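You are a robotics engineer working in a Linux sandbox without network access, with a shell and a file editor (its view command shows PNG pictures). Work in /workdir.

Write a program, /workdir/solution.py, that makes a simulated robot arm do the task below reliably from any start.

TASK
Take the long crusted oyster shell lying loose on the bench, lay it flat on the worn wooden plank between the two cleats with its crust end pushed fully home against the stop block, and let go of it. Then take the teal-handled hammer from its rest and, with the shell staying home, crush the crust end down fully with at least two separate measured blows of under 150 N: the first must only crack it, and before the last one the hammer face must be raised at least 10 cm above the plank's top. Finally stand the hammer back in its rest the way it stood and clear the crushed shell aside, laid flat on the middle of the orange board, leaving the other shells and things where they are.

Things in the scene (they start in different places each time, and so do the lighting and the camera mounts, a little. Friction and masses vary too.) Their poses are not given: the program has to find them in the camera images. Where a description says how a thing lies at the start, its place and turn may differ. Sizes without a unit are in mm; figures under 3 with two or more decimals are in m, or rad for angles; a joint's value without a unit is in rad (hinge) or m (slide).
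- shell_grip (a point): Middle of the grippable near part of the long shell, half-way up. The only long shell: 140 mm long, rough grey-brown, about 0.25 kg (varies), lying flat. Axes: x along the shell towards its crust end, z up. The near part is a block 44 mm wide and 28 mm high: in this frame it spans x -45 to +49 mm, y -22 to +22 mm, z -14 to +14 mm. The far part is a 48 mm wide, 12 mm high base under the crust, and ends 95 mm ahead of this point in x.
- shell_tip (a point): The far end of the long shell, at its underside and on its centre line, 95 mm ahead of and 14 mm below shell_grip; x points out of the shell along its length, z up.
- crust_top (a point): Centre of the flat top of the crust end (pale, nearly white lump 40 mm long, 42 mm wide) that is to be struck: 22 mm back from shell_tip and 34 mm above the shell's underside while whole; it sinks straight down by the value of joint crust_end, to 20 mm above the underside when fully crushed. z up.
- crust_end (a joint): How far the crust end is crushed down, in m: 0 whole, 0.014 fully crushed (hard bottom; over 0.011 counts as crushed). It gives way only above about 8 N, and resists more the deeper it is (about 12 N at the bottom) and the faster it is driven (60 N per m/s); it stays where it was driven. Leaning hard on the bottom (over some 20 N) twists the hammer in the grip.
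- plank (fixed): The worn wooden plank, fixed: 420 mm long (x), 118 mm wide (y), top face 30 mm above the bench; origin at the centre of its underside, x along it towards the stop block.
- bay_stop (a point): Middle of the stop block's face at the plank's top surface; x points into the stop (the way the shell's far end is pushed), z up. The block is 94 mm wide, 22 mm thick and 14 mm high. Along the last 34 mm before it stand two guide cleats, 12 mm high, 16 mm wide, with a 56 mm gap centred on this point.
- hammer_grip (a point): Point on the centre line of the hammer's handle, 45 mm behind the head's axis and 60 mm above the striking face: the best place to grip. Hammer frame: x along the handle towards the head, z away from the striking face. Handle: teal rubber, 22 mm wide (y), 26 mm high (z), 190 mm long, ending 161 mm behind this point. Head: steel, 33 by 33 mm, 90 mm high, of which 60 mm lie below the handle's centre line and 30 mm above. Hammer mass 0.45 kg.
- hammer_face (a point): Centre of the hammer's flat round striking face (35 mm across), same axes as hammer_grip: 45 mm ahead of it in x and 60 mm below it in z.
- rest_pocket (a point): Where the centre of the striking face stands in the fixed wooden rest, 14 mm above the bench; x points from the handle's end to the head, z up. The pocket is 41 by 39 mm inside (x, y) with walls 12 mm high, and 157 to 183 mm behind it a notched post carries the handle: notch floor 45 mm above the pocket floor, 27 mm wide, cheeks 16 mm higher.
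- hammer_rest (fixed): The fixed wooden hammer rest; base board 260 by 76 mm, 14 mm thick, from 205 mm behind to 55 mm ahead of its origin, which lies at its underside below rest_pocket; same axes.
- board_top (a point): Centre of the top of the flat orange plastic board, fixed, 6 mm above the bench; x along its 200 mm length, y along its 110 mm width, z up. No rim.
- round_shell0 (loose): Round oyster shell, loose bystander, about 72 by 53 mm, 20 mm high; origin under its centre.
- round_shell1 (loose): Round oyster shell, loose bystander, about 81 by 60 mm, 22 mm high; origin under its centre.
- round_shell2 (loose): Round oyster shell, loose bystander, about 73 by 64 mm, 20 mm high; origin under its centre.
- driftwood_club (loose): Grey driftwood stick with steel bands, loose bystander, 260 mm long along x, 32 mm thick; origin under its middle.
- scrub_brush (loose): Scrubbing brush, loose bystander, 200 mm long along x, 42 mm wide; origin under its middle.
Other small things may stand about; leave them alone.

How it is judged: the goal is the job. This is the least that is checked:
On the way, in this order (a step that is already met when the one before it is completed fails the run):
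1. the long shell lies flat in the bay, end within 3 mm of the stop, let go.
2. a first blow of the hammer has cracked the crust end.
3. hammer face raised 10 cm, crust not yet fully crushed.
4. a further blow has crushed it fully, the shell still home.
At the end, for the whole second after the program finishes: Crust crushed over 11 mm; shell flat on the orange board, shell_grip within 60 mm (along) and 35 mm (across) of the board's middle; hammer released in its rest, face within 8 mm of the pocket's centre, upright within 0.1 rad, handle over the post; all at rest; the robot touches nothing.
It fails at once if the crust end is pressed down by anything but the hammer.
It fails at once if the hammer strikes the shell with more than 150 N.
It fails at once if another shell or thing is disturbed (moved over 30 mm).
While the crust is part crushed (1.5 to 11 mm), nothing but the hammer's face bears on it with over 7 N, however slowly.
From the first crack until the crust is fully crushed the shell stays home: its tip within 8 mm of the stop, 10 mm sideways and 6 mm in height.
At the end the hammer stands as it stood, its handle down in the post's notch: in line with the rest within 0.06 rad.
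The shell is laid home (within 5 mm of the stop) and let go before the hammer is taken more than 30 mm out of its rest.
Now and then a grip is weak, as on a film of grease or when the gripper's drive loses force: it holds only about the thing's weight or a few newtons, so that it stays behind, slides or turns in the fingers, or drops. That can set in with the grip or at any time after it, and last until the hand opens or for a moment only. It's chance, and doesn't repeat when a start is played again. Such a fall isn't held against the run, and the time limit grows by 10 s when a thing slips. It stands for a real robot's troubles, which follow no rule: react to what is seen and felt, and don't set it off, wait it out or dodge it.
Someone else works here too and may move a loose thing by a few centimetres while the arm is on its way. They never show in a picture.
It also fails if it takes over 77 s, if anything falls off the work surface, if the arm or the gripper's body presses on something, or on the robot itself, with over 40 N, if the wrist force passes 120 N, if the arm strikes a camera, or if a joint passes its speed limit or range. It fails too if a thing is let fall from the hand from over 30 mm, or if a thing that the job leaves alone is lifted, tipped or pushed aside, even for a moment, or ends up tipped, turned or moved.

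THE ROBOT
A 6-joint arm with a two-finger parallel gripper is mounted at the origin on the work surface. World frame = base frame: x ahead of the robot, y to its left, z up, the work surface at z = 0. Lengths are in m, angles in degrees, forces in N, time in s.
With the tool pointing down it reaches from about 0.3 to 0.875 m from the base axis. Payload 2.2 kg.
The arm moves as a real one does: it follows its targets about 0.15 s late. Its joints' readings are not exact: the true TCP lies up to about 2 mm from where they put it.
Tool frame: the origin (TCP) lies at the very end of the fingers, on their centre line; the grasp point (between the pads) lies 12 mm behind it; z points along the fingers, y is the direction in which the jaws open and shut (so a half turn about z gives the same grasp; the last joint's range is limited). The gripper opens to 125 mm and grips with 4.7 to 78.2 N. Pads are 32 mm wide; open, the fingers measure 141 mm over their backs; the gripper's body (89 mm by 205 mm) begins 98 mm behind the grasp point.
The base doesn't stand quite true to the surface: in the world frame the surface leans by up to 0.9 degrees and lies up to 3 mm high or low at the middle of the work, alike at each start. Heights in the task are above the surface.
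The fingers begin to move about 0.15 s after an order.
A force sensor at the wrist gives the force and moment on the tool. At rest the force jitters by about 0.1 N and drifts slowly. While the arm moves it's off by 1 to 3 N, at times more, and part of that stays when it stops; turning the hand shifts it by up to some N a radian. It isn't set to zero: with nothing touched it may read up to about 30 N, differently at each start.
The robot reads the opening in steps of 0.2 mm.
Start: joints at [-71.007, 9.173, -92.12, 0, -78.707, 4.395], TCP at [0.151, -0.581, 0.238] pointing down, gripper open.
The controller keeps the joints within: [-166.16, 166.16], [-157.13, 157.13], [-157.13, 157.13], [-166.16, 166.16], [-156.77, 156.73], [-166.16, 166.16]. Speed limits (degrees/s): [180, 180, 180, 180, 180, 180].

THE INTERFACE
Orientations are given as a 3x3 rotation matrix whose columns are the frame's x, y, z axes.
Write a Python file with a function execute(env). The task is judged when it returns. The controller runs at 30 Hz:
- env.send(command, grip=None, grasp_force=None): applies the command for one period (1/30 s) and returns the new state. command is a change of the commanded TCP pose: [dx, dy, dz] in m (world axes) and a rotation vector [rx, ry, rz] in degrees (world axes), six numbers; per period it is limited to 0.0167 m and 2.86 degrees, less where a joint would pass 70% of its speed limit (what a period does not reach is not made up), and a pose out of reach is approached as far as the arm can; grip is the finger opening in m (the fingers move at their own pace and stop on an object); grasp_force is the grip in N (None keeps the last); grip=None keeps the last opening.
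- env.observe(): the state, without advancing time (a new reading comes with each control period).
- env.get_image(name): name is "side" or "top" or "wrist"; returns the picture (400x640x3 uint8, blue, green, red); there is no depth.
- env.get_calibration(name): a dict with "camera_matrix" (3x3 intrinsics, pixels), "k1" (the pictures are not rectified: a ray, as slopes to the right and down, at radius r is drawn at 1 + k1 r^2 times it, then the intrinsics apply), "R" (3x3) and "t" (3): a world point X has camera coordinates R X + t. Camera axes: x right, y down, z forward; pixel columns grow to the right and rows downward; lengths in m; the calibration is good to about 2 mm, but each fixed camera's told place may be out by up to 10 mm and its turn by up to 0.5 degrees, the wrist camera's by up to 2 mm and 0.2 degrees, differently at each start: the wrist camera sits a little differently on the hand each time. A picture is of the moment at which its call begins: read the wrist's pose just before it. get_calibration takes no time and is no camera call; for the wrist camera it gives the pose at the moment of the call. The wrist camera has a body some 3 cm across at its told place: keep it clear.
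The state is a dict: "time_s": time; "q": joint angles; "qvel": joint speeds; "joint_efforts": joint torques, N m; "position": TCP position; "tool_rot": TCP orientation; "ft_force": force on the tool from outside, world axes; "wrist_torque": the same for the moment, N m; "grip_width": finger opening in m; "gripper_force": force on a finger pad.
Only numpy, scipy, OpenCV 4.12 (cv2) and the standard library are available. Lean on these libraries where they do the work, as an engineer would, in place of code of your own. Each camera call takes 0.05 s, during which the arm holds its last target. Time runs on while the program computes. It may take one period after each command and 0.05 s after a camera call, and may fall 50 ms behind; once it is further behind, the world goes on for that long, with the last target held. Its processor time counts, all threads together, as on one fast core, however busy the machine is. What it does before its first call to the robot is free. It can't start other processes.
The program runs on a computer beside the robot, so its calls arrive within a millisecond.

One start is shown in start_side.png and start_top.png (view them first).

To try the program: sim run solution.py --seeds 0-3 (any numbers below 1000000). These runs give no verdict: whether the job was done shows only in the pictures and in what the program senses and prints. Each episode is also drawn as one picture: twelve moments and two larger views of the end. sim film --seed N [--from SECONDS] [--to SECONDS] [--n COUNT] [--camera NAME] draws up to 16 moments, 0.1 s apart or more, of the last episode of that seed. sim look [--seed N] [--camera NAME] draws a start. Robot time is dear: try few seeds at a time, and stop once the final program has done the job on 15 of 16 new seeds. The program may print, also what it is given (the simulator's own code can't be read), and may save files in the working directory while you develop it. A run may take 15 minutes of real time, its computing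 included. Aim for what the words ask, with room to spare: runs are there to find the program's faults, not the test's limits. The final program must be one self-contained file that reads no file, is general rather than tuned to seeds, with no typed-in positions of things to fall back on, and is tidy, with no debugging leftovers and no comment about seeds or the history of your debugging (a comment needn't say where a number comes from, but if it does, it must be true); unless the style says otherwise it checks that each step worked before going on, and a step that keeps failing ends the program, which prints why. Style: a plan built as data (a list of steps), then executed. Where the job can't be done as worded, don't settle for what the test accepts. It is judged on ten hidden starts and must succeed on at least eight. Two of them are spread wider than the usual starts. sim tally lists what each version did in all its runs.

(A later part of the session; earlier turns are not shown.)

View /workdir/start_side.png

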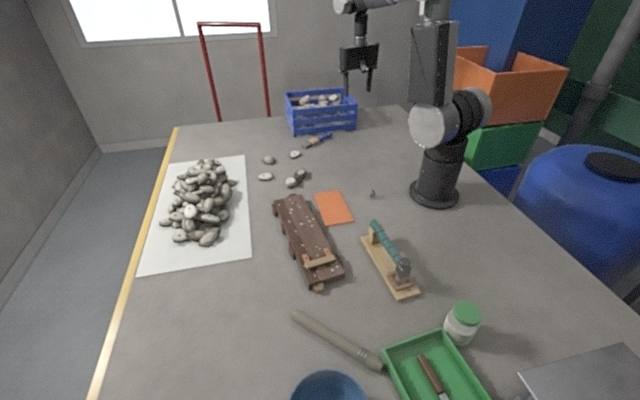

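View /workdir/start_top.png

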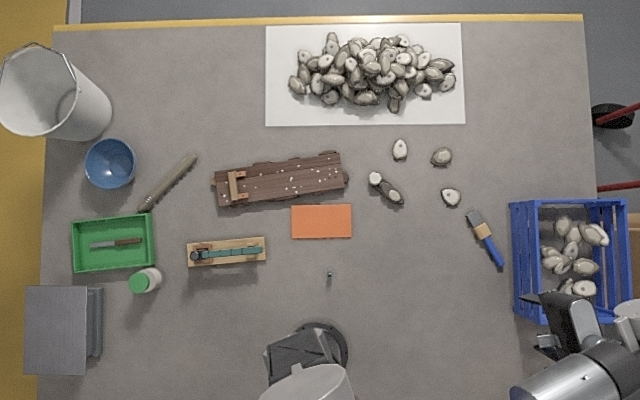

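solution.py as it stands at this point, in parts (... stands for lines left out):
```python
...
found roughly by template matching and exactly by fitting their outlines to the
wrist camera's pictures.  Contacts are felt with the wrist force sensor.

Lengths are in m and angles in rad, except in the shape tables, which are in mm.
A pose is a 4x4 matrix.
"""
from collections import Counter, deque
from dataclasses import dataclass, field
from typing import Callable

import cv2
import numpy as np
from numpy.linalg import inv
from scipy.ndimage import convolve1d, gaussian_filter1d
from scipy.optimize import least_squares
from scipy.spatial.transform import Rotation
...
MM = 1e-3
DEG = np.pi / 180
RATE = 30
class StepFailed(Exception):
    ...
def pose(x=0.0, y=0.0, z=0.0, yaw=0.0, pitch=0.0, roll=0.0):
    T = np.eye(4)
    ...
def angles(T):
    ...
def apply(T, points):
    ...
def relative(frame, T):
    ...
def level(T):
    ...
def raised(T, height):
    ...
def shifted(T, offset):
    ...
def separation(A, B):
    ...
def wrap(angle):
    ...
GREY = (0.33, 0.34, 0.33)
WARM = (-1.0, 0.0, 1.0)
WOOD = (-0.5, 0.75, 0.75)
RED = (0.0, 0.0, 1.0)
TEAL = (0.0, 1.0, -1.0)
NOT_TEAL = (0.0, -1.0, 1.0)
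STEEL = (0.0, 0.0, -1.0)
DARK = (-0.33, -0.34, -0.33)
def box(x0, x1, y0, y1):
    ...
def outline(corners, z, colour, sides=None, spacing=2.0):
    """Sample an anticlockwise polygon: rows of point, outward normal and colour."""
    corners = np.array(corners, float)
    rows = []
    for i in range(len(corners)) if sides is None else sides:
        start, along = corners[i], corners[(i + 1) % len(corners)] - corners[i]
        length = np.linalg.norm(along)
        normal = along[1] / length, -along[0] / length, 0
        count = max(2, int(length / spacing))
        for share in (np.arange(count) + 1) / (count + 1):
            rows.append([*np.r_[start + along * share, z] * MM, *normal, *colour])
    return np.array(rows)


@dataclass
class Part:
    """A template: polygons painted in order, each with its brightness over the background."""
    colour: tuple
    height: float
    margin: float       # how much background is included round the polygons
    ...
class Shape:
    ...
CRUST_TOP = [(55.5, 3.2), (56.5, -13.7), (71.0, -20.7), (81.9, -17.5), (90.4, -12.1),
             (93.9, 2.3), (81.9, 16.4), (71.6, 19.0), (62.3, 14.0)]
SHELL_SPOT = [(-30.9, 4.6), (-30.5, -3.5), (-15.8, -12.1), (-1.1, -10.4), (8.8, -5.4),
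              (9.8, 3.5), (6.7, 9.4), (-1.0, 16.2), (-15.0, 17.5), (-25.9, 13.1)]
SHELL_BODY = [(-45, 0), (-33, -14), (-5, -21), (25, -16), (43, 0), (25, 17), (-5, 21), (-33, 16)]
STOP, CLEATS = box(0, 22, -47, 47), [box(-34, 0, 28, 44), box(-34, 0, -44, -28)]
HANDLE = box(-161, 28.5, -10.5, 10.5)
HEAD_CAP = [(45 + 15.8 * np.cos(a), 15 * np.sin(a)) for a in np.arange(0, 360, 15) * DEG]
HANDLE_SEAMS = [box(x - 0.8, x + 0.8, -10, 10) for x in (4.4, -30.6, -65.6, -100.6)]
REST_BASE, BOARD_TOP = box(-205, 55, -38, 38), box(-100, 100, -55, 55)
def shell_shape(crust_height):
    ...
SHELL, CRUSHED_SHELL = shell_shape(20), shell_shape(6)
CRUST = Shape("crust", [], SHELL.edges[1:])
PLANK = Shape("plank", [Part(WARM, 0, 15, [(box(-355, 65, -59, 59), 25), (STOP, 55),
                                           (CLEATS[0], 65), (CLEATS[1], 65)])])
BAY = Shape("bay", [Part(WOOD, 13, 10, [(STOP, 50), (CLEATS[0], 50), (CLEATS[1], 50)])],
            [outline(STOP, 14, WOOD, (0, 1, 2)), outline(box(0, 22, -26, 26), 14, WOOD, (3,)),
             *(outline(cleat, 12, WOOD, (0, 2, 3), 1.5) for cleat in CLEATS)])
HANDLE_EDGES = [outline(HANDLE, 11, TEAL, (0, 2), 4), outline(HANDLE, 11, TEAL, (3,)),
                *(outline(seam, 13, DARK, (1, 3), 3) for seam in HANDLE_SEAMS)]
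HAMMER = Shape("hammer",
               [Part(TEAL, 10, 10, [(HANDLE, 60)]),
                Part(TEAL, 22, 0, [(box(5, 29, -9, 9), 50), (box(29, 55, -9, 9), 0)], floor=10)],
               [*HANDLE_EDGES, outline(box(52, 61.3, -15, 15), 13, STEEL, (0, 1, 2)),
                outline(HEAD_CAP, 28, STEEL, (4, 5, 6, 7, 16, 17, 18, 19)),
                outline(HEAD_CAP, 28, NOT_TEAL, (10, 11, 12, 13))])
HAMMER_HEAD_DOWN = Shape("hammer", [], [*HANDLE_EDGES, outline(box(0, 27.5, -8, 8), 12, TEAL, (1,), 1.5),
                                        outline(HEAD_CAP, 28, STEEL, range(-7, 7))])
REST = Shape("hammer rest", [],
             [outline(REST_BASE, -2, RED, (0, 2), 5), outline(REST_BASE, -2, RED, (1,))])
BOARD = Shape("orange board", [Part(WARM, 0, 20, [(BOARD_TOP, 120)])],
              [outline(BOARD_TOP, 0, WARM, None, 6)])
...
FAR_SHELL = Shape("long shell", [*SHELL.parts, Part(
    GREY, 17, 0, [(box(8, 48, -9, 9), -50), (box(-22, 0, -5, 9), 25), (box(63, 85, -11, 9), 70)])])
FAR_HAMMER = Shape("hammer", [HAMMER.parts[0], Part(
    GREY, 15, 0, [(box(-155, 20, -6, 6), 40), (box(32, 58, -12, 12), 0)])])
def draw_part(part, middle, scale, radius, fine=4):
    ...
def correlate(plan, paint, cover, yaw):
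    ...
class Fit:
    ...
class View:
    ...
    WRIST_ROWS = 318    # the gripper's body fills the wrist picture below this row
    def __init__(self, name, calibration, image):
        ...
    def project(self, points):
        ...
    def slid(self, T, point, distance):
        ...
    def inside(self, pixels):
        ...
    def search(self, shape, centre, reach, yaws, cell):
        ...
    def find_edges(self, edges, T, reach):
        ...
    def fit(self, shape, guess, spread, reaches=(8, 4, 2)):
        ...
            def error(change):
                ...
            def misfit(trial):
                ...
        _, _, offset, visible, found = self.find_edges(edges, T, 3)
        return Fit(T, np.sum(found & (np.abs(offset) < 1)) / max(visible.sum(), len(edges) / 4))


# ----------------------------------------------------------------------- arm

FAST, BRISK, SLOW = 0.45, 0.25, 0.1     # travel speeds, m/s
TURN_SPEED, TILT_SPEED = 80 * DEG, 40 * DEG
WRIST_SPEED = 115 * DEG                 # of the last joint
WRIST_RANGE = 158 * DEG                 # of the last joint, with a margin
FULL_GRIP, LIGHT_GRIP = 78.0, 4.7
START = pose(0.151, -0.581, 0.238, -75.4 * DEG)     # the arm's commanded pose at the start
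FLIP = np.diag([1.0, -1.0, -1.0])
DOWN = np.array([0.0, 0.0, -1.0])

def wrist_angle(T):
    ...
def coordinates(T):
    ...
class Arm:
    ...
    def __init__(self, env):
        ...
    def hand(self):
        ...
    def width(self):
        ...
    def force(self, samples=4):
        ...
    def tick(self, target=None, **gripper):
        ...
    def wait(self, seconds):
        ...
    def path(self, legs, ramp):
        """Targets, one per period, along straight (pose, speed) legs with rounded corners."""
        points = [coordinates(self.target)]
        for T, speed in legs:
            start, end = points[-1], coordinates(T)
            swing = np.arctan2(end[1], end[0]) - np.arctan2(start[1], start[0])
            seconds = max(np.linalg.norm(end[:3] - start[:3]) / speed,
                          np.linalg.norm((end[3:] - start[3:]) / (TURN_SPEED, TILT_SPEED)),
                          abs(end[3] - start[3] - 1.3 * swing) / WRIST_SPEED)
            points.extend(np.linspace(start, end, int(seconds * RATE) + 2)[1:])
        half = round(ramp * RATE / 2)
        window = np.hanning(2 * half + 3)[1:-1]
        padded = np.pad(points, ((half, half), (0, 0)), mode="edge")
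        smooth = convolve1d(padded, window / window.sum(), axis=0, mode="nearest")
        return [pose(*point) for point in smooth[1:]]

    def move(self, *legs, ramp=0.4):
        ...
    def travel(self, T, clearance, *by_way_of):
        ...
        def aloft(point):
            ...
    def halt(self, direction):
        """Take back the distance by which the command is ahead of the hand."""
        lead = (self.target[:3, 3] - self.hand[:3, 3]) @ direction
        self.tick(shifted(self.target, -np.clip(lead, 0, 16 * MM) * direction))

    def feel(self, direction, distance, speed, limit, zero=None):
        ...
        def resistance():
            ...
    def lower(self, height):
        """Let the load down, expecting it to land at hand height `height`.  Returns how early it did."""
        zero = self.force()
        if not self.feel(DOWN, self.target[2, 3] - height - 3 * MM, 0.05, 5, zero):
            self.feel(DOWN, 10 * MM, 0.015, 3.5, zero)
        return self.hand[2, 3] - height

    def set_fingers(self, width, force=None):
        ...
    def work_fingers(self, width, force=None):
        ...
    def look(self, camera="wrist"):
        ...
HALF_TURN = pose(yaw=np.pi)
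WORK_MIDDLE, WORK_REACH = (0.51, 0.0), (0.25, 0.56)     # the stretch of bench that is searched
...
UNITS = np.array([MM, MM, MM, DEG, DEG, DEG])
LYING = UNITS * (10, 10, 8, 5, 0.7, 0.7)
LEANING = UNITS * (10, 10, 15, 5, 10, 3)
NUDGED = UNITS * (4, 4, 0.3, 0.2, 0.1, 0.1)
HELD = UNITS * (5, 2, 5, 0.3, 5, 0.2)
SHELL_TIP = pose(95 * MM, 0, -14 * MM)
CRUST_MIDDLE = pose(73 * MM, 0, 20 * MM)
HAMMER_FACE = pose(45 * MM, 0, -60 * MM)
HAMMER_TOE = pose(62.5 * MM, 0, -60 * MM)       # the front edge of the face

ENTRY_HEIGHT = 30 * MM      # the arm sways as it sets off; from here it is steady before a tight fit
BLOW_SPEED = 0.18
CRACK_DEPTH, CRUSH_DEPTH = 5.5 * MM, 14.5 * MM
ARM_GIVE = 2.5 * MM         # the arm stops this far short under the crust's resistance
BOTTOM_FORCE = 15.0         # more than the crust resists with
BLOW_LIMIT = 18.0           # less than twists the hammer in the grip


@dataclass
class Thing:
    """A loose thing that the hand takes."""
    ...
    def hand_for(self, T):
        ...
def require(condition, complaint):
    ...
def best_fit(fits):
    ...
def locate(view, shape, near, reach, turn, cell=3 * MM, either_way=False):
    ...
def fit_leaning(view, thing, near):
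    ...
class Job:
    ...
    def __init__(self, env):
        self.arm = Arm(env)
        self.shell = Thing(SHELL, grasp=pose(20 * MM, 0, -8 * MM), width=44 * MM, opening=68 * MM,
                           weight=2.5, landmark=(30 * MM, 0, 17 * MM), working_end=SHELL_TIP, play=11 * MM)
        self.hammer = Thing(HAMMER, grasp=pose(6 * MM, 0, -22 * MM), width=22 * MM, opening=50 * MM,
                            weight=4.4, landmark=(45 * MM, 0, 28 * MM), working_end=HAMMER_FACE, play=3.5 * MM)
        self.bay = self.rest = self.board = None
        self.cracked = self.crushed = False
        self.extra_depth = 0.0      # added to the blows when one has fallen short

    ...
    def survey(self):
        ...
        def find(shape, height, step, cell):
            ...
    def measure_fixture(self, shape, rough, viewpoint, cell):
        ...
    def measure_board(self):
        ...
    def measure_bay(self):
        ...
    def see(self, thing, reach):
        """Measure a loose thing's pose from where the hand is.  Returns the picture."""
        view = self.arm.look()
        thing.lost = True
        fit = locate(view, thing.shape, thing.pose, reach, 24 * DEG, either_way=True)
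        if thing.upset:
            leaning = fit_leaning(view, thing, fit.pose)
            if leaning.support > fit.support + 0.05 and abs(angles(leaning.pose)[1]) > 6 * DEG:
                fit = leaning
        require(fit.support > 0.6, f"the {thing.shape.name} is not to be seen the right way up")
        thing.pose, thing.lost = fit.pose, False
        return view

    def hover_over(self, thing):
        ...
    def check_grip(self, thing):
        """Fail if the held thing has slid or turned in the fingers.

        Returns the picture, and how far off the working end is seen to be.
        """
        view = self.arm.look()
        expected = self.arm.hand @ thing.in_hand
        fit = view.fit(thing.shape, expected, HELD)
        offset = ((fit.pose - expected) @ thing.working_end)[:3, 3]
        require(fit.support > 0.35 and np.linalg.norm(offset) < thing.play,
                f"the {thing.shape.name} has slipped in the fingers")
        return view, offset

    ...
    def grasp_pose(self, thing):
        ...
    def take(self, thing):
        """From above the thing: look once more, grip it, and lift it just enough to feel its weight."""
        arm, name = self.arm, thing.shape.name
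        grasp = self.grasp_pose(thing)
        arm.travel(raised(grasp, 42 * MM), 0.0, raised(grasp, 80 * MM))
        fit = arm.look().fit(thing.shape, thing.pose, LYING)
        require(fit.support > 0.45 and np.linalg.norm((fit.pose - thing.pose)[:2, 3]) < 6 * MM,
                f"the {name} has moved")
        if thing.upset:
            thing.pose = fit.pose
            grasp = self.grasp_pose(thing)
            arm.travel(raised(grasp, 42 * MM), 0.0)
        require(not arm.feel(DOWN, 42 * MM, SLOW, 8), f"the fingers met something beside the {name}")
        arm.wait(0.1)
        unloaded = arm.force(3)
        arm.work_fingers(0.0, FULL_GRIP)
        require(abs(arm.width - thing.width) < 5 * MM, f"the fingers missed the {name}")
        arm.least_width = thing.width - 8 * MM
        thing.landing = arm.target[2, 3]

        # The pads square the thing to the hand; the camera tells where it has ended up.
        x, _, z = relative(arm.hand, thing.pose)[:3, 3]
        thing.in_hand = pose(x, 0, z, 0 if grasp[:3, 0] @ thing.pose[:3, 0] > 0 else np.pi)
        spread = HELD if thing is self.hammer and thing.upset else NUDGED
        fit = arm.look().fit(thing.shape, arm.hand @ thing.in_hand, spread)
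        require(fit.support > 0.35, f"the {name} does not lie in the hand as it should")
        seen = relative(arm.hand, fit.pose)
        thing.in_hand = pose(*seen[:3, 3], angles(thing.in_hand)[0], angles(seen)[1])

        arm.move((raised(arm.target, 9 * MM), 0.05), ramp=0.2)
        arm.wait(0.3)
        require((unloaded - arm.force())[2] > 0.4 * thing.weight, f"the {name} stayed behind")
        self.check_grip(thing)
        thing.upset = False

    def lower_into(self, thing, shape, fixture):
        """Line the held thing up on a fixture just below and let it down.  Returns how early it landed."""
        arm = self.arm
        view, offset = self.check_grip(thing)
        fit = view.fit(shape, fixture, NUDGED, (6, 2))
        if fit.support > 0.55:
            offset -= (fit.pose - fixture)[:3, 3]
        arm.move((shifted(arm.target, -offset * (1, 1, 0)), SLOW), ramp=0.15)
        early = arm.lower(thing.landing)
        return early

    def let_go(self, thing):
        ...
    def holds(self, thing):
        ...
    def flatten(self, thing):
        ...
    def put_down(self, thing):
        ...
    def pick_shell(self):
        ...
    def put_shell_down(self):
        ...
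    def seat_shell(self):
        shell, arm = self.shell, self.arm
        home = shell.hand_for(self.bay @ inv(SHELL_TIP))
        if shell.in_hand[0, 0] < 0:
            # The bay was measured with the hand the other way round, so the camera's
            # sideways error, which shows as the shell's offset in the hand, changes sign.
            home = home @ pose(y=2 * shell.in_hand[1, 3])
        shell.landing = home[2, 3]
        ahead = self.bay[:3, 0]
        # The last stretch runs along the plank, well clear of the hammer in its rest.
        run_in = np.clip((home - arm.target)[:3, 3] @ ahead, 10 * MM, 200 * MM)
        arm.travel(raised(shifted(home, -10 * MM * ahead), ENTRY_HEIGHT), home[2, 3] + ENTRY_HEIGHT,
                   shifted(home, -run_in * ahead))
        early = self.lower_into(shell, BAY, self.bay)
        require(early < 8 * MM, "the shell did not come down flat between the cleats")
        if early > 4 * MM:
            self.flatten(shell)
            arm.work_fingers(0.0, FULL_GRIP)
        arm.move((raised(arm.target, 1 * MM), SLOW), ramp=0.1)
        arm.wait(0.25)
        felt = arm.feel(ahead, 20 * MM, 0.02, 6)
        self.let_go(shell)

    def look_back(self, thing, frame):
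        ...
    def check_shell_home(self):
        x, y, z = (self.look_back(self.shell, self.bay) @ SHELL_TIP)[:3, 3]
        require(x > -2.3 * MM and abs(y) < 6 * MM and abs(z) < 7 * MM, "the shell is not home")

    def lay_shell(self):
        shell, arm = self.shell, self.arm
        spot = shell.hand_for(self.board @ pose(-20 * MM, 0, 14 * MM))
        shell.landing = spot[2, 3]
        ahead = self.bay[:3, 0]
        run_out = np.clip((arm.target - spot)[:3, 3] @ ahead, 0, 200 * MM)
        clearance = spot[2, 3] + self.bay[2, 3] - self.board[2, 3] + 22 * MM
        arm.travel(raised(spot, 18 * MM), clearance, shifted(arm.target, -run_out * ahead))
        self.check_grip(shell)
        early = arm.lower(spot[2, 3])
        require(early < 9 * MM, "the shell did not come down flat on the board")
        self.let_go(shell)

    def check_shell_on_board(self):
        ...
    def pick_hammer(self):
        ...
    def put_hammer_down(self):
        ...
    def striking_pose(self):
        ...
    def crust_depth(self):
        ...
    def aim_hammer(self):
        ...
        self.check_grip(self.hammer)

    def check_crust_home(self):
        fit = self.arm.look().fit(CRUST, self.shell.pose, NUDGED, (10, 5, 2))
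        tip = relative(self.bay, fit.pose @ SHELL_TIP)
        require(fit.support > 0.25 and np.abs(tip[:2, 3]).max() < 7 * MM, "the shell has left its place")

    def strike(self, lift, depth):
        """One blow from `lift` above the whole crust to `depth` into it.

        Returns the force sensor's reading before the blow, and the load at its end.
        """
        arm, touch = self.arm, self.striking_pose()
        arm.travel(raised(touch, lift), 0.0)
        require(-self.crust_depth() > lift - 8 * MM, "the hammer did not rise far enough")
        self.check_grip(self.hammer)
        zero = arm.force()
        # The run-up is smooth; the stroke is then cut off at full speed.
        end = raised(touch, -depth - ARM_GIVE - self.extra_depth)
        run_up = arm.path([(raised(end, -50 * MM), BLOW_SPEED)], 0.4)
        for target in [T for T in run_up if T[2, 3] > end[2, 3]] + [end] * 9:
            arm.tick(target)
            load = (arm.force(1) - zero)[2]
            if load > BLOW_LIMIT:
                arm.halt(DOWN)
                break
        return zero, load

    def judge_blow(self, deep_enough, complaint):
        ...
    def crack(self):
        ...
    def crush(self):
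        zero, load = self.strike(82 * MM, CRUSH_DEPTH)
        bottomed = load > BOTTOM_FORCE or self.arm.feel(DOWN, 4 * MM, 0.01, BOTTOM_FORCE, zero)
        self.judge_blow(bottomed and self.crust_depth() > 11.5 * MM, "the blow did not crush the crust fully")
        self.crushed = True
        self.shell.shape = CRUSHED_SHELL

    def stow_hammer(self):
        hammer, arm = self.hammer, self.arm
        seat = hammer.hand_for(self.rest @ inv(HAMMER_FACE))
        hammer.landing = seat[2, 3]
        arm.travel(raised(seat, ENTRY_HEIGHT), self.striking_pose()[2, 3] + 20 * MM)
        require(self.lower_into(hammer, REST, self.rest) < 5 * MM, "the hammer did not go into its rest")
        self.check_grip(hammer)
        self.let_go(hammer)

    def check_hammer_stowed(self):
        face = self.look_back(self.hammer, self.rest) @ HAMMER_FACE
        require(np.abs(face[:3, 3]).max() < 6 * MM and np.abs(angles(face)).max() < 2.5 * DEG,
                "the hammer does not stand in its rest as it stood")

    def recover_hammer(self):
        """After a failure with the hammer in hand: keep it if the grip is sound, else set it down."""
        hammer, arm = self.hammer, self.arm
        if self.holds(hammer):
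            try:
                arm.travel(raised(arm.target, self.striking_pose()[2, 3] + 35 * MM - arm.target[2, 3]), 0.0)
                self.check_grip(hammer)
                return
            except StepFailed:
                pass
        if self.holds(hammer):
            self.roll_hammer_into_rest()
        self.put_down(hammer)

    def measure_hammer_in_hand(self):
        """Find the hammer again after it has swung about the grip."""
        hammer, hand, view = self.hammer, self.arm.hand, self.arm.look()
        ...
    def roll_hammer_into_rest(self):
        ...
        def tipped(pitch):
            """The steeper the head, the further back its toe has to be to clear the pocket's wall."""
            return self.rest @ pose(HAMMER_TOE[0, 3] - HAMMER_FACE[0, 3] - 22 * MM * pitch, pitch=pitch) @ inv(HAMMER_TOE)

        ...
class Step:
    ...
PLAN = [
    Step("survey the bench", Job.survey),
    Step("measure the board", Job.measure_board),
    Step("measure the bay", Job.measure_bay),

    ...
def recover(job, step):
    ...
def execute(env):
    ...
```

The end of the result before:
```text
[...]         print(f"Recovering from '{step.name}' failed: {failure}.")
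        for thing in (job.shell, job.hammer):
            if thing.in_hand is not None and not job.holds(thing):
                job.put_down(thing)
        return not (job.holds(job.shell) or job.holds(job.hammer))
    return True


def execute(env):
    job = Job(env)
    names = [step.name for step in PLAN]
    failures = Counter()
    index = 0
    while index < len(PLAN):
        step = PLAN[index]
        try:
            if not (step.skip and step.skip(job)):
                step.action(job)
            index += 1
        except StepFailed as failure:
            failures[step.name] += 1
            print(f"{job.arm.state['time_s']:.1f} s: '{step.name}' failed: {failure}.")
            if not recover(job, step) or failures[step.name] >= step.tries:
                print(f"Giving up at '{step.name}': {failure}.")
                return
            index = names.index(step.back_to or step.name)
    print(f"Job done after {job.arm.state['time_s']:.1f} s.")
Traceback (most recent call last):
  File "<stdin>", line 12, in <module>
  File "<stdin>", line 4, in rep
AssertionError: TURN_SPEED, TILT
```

```bash
cd /workdir; python3 - <<'E'
s=open('part2.py').read()
def rep(a,b):
    global s
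    assert s.count(a)==1,a
    s=s.replace(a,b)
rep("play=3.5 * MM","play=4.3 * MM")
rep("""        self.tick(shifted(self.target, -np.clip(lead, 0, 16 * MM) * direction))
""","""        while lead > 0:
            self.tick(shifted(self.target, -min(lead, LONGEST_STEP) * direction))
            lead -= LONGEST_STEP
""")
rep("\nTURN_SPEED, TILT","\nLONGEST_STEP = 16 * MM                  # per period\nTURN_SPEED, TILT")
rep("fit.support > 0.35 and np.linalg.norm(offset)","fit.support > 0.4 and np.linalg.norm(offset)")
rep("""> 0.4 * thing.weight, f"the {name} stayed behind")
""","""> thing.weight / 2, f"the {name} stayed behind")
        require(arm.state["gripper_force"] > FULL_GRIP / 2, "the grip has lost its force")
""")
rep("early < 8 * MM","early < 10 * MM")
rep("early < 9 * MM","early < 12 * MM")
rep("""        if thing.upset:
            thing.pose = fit.pose
""","""        if thing.upset and separation(fit.pose, thing.pose) > 2 * MM:
            thing.pose = fit.pose
""")
rep("""        self.extra_depth = 0.0      # added to the blows when one has fallen short
""","""        self.struck = False         # some blow has met resistance
        self.extra_depth = 0.0      # added to the blows when one has fallen short
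""")
a=s.index("    def strike(self");b=s.index("    def stow_hammer")
s=s[:a]+'''    def gauge_face(self):
        """Check the grip on the hammer, and take the face's height from the picture."""
        _, offset = self.check_grip(self.hammer)
        self.hammer.in_hand = raised(self.hammer.in_hand, offset[2])

    def strike(self, lift, depth):
        """One blow from `lift` above the whole crust to `depth` into it.

        Returns the force sensor's reading before the blow, and the load at its end.
        """
        arm = self.arm
        arm.travel(raised(self.striking_pose(), lift), 0.0)
        self.gauge_face()
        require(-self.crust_depth() > lift - 8 * MM, "the hammer did not rise far enough")
        zero = arm.force()
        # The run-up is smooth; the stroke is then cut off at full speed.
        end = raised(self.striking_pose(), -depth - ARM_GIVE - self.extra_depth)
        run_up = arm.path([(raised(end, -50 * MM), BLOW_SPEED)], 0.4)
        for target in [T for T in run_up if T[2, 3] > end[2, 3]] + [end] * 9:
            arm.tick(target)
            load = (arm.force(1) - zero)[2]
            if load > BLOW_LIMIT:
                arm.halt(DOWN)
                break
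        self.struck |= load > CRUST_FORCE
        DBG(self, "load", round(load, 1), round(self.crust_depth() * 1e3, 1))
        return zero, load

    def crack(self):
        self.strike(45 * MM, CRACK_DEPTH)
        self.gauge_face()
        if not self.struck:
            self.extra_depth += 1.5 * MM
        require(self.struck and self.crust_depth() > 3 * MM, "the blow did not crack the crust")
        print(f"The crust is cracked by {self.crust_depth() / MM:.1f} mm.")
        self.cracked = True

    def crush(self):
        zero, load = self.strike(82 * MM, CRUSH_DEPTH)
        bottomed = load > BOTTOM_FORCE or self.arm.feel(DOWN, 4 * MM, 0.01, BOTTOM_FORCE, zero)
        self.gauge_face()
        if not bottomed:
            self.extra_depth += 1.5 * MM
        require(bottomed and self.crust_depth() > 11.5 * MM, "the blow did not crush the crust fully")
        print(f"The crust is crushed by {self.crust_depth() / MM:.1f} mm, down to its hard bottom.")
        self.crushed = True
        self.shell.shape = CRUSHED_SHELL

'''+s[b:]
rep("BOTTOM_FORCE = 15.0 ","CRUST_FORCE = 6.0           # a little less than the crust resists with\nBOTTOM_FORCE = 15.0 ")
rep("""            return self.rest @ pose(HAMMER_TOE[0, 3] - HAMMER_FACE[0, 3] - 22 * MM * pitch, pitch=pitch) @ inv(HAMMER_TOE)
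""","""            ahead = (HAMMER_TOE - HAMMER_FACE)[0, 3] - 22 * MM * pitch
            return self.rest @ pose(ahead, pitch=pitch) @ inv(HAMMER_TOE)
""")
rep("""        if self.holds(hammer):
            try:
                arm.travel(raised(arm.target, self.striking_pose()[2, 3] + 35 * MM - arm.target[2, 3]), 0.0)
                self.check_grip(hammer)
                return
            except StepFailed:
                pass
        if self.holds(hammer):
            self.roll_hammer_into_rest()
        self.put_down(hammer)
""","""        if self.holds(hammer):
            arm.travel(raised(arm.target, (self.striking_pose() - arm.target)[2, 3] + 35 * MM), 0.0)
            with suppress(StepFailed):
                self.check_grip(hammer)
                return
            self.roll_hammer_into_rest()
        self.put_down(hammer)
""")
rep('''abs(z) < 7 * MM, "the shell is not home")
''','''abs(z) < 7 * MM, "the shell is not home")
        print(f"The shell is home, {max(-x, 0) / MM:.1f} mm from the stop.")
''')
rep('''"the hammer does not stand in its rest as it stood")
''','''"the hammer does not stand in its rest as it stood")
        print(f"The hammer stands {np.linalg.norm(face[:3, 3]) / MM:.1f} mm from the pocket's centre.")
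''')
rep("felt = arm.feel(ahead","arm.feel(ahead");rep('"stop", felt,','"stop",')
rep("""        early = arm.lower(spot[2, 3])
        DBG(self, "landed", round(early * 1e3, 1), arm.force().round(1))
        require(early < 12 * MM,""","""        require(arm.lower(spot[2, 3]) < 12 * MM,""")
rep("""        early = arm.lower(thing.landing)
        DBG(self, "landed", round(early * 1e3, 1), arm.force().round(1))
        return early
""","""        return arm.lower(thing.landing)
""")
rep("        return self.hand[2, 3] - height\n","        DBG(None, 'landed', round((self.hand[2, 3] - height) * 1e3, 1))\n        return self.hand[2, 3] - height\n")
open('part2.py','w').write(s)
s=open('part1.py').read()
rep("from dataclasses","from contextlib import suppress\nfrom dataclasses")
rep('''    colour: tuple
    height: float
    margin: float       # how''','''    colour: tuple
    height: float
    margin: float           # how''')
open('part1.py','w').write(s)
print('ok')
E
cat part1.py part2.py | grep -v "DBG(" > solution.py; python3 -m pyflakes solution.py; awk 'length>112{print FNR": "length}' solution.py
(cat part1.py part2.py dbg.py inj.py; echo "FAULTS={('crack the crust',1):('weak',41)}"; cat rec.py) > dev.py; sim run dev.py --seeds 18 > o2.txt
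(cat part1.py part2.py dbg.py inj.py; echo "FAULTS={('crush the crust',1):('weak',20),('lay the shell on the board',1):('drop',26)}"; cat rec.py) > dev2.py; sim run dev2.py --seeds 19 >> o2.txt; awk '/^seed|peaks|failed/{print;if($1=="seed")p=0;next} /== crack/{p=1} p' o2.txt | cut -c 1-150
```

```text
ok
seed 18: ran (60.8 s, 0.4 s of it while the program computed)
  peaks (forces smoothed over 0.04 s; joint_speed as a share of its limit): {'wrist_N': 12.18, 'joint_speed': 0.36}; upsets: ['long_shell was moved 35
      24.5 == crack the crust
      25.5 grip hammer [-0.1 -1.  -1. ] 0.58 [-6.2 -0.3 20.9  0.1  0.8 -0. ] 21.5 78
      26.3 load 10.1 5.9
      26.3 grip hammer [-0.2 -2.8  1.7] 0.54 [-9.2 -0.4 21.6  0.  -0.3 -0. ] 22.1 5
    The crust is cracked by 4.2 mm.
      26.3 == crush the crust
      27.3 grip hammer [0.6 1.5 1. ] 0.23 [-4.7 -0.7 22.7 -0.  -0.2 -0. ] 22.1 5
    27.3 s: 'crush the crust' failed: the hammer has slipped in the fingers.
      28.3 grip hammer [-0.2  1.8  1.8] 0.23 [-4.   0.2 23.9  0.   0.3  0. ] 22.1 5
      29.6 swung [-3.2 -0.2 25.7 -0.1 54.2 -0.1] 0.59
       landed 4.9
      31.6 toe landed 4.9
      35.7 == pick up the hammer
       locate hammer [0.73, 0.7] [0.92, 0.63] [400.5 288.9  71.7  93.7  -0.2  -0.1]
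      38.2 leaning [400.7 289.2  72.5  93.6  -1.1  -1. ] 0.94
      39.4 near [ 0.4  0.2 -0.2  0.2 -0.1 -0.1] 0.94
      40.6 held [-6.5  0.  21.1  0.   0.   0. ] [-6.1 -0.2 21.1  0.  -0.  -0. ] 0.71
      41.4 weight [ 0.1 -0.2  4.8]
      41.4 grip hammer [-0.   0.5  0.3] 0.72 [-6.  -0.2 21.2  0.  -0.3 -0. ] 21.5 78
      41.4 == aim the hammer
      42.9 grip hammer [-0.2 -1.  -0.5] 0.58 [-6.3 -0.1 21.2  0.   0.8 -0. ] 21.5 78
      42.9 == crush the crust
      43.9 grip hammer [-0.  -0.2 -0.3] 0.59 [-6.1 -0.2 21.   0.   0.2 -0. ] 21.5 78
      45.0 load 13.3 13.4
      45.3 grip hammer [0.4 1.4 1.3] 0.61 [-5.9 -0.4 21.2  0.  -1.1 -0. ] 21.5 78
    The crust is crushed by 12.1 mm, down to its hard bottom.
      45.3 == stand the hammer in its rest
      46.8 grip hammer [ 0.   0.6 -0.7] 0.75 [-5.9 -0.3 21.1  0.  -0.3 -0. ] 21.5 78
      46.8 again [ 0.2  0.2  0.   0.  -0.   0. ] 0.85
       landed 0.9
      48.5 grip hammer [ 0.   0.4 -0.8] 0.75 [-6.  -0.3 21.1  0.  -0.3 -0. ] 21.5 78
      49.0 == check the hammer
       locate hammer [0.71, 0.68] [0.88, 0.37] [399.9 287.   72.   94.7  -0.3  -0. ]
      50.2 look back [-45.5   0.2  59.5   0.3  -0.3  -0. ] [-0.2  0.4 -0.3  0.3 -0.3 -0. ]
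    The hammer stands 0.5 mm from the pocket's centre.
      50.2 == pick up the crushed shell
       locate long shell [0.85, 0.76] [0.94, 0.29] [596.  200.6  45.6  83.   -0.    0. ]
      52.6 near [ 0.3  0.1 -0.2 -0.  -0.1  0. ] 0.86
      53.9 held [-20.4   0.    7.2   0.    0.    0. ] [-20.   -0.3   7.2   0.   -0.    0. ] 0.71
      54.6 weight [ 0.3 -0.1  1.8]
      54.6 grip long shell [0.1 0.4 1.6] 0.73 [-19.8  -0.4   6.8   0.   -1.2   0. ] 43.7 78
      54.6 == lay the shell on the board
      56.6 grip long shell [0.1 0.1 0.1] 0.78 [-20.   -0.4   6.7  -0.   -0.4   0. ] 43.7 78
       landed 2.5
      58.2 == check the shell on the board
       locate long shell [0.89, 0.72] [0.91, 0.26] [ 407.5 -169.7   17.2   91.6   -0.1    0. ]
      59.5 look back [-20.3  -1.1  16.6   0.   -0.1   0. ] [74.7 -1.1  2.7  0.  -0.1  0. ]
    Job done after 59.5 s.
    saved d/r2196737.pk t 59.5
seed 18 drawn, picture: /workdir/pics/film_20_18.png
seed 19: ran (97.02 s, 1.16 s of it while the program computed)
  peaks (forces smoothed over 0.04 s; joint_speed as a share of its limit): {'wrist_N': 21.79, 'joint_speed': 0.52}
    10.0 s: 'pick up the shell' failed: the grip has lost its force.
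    28.7 s: 'aim the hammer' failed: the hammer has slipped in the fingers.
      41.6 == crack the crust
      42.5 grip hammer [0.  0.1 1.1] 0.66 [-6.3  1.1 22.3 -0.   0.1 -0. ] 21.3 78
      43.4 load 9.9 5.4
      43.4 grip hammer [-0.   0.2 -0. ] 0.63 [-6.3  1.1 22.3 -0.  -0.   0. ] 21.3 78
    The crust is cracked by 5.4 mm.
      43.4 == crush the crust
      44.4 grip hammer [ 0.  -3.2 -5.2] 0.18 [-6.7  0.6 19.2 -0.   2.8 -0. ] 22.1 5
    44.4 s: 'crush the crust' failed: the hammer has slipped in the fingers.
      45.4 grip hammer [-1.1  1.8  0.4] 0.19 [-5.3  2.4 22.3  0.  -0.4 -0. ] 22.1 5
      46.8 swung [ 0.4  1.  25.2 -0.1 54.1 -0.1] 0.61
       landed 6.0
      48.7 toe landed 6.0
      52.7 == pick up the hammer
       locate hammer [0.75, 0.72] [0.92, 0.59] [385.3 272.1  70.2  93.1  -0.2  -0.1]
      55.2 leaning [385.5 272.5  71.3  93.1  -1.2  -1.2] 0.94
      56.4 near [ 0.3  0.3  1.3  0.3 -0.1 -0. ] 0.83
      57.6 held [-6.6  0.  21.1  0.   0.   0. ] [-6.6  1.1 21.2  0.  -0.  -0. ] 0.75
      58.4 weight [ 0.1 -0.1  4.8]
      58.4 grip hammer [-0.1  0.3  1.1] 0.77 [-6.3  1.2 22.3  0.  -0.  -0. ] 21.3 78
      58.4 == aim the hammer
      60.0 grip hammer [0.  0.3 0.4] 0.69 [-6.4  1.1 21.5  0.  -0.1 -0. ] 21.3 78
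      60.0 == crush the crust
      61.0 grip hammer [-0.   0.1  0.7] 0.71 [-6.4  1.2 22.   0.   0.1 -0. ] 21.3 78
      62.1 load 12.8 13.7
      62.5 grip hammer [0.  0.3 0.7] 0.65 [-6.3  1.1 22.6  0.  -0.   0. ] 21.3 78
    The crust is crushed by 12.9 mm, down to its hard bottom.
      62.5 == stand the hammer in its rest
      64.2 grip hammer [-0.1  0.4 -0.3] 0.78 [-6.3  1.2 22.3  0.  -0.  -0. ] 21.3 78
      64.2 again [ 0.2  0.1  0.1 -0.  -0.   0. ] 0.81
       landed 1.4
      65.8 grip hammer [-0.   0.3 -0.1] 0.76 [-6.3  1.1 22.4  0.  -0.  -0. ] 21.3 78
      66.3 == check the hammer
       locate hammer [0.74, 0.69] [0.83, 0.37] [384.7 269.4  70.3  93.4  -0.3  -0.1]
      67.5 look back [-44.7  -0.4  60.3  -0.1  -0.3  -0.1] [ 0.6 -0.5  0.6 -0.1 -0.3 -0.1]
    The hammer stands 1.0 mm from the pocket's centre.
      67.5 == pick up the crushed shell
       locate long shell [0.89, 0.78] [0.88, 0.31] [617.2 151.8  44.7  82.5   0.    0. ]
      70.0 near [-0.   0.  -0.7  0.1  0.1  0. ] 0.88
      71.2 held [-20.4   0.    7.2   0.    0.    0. ] [-20.2   1.    7.2  -0.    0.   -0. ] 0.74
      72.0 weight [0.2 0.2 2.8]
      72.0 grip long shell [ 0.   0.  -0.2] 0.79 [-20.3   1.    6.5  -0.   -0.3  -0. ] 43.7 78
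      72.0 == lay the shell on the board
    73.3 s: 'lay the shell on the board' failed: the load fell out of the fingers.
      73.9 == pick up the crushed shell
       locate long shell [0.47, 0.44] [0.17, 0.15] [ 509.8 -181.4   29.6   43.2    0.    -0. ]
       locate long shell [0.38, 0.4] [0.1, 0.11] [ 502.4 -265.    31.3   17.3   -0.    -0. ]
      77.0 leaning [ 560.8 -242.    23.2 -163.8   12.7   -0.6] 0.14
    77.0 s: 'pick up the crushed shell' failed: the long shell is not to be seen the right way up.
      77.4 == pick up the crushed shell
       locate long shell [0.43, 0.47] [0.22, 0.22] [501.1 -14.7  31.7 -54.9  -0.    0. ]
       locate long shell [0.4, 0.46] [0.24, 0.26] [502.6 -12.3  29.9 -55.5   0.   -0. ]
      80.7 leaning [427.1 -62.7  36.  101.9   5.5   0.9] 0.34
    80.7 s: 'pick up the crushed shell' failed: the long shell is not to be seen the right way up.
      81.1 == pick up the crushed shell
       locate long shell [0.47, 0.44] [0.23, 0.17] [350.6 -24.4  27.9  32.3   0.    0. ]
       locate long shell [0.46, 0.44] [0.18, 0.16] [331.7 -96.6  27.1   7.5   0.   -0. ]
      84.2 leaning [331.2 -95.7  29.9   6.7   3.1  -0.2] 0.21
    84.2 s: 'pick up the crushed shell' failed: the long shell is not to be seen the right way up.
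      84.6 == pick up the crushed shell
       locate long shell [0.44, 0.41] [0.18, 0.29] [483.6 -28.2  30.2 -38.1  -0.   -0. ]
       locate long shell [0.45, 0.46] [0.2, 0.28] [411.4 122.   24.7 125.3   0.    0. ]
      87.5 leaning [373.  166.5   8.1 -58.  -15.    0.3] 0.34
    87.5 s: 'pick up the crushed shell' failed: the long shell is not to be seen the right way up.
      88.0 == pick up the crushed shell
       locate long shell [0.52, 0.49] [0.15, 0.21] [297.  173.9  30.2   7.4  -0.   -0. ]
       locate long shell [0.42, 0.4] [0.18, 0.14] [269.7 -81.   33.9 147.5  -0.    0. ]
      91.3 leaning [261.3 -79.6  10.3 145.9 -21.    0.8] 0.16
    91.3 s: 'pick up the crushed shell' failed: the long shell is not to be seen the right way up.
      91.8 == pick up the crushed shell
       locate long shell [0.46, 0.44] [0.25, 0.25] [292.2 154.3  31.1  16.2  -0.   -0. ]
       locate long shell [0.43, 0.47] [0.2, 0.28] [373.5 126.1  26.5  93.6   0.    0. ]
      95.2 leaning [ 361.7  173.3    7.6 -107.2   -3.2   -0. ] 0.37
    95.2 s: 'pick up the crushed shell' failed: the long shell is not to be seen the right way up.
    Giving up at 'pick up the crushed shell': the long shell is not to be seen the right way up.
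    saved d/r2198741.pk t 95.65
seed 19 drawn, picture: /workdir/pics/film_21_19.png
```

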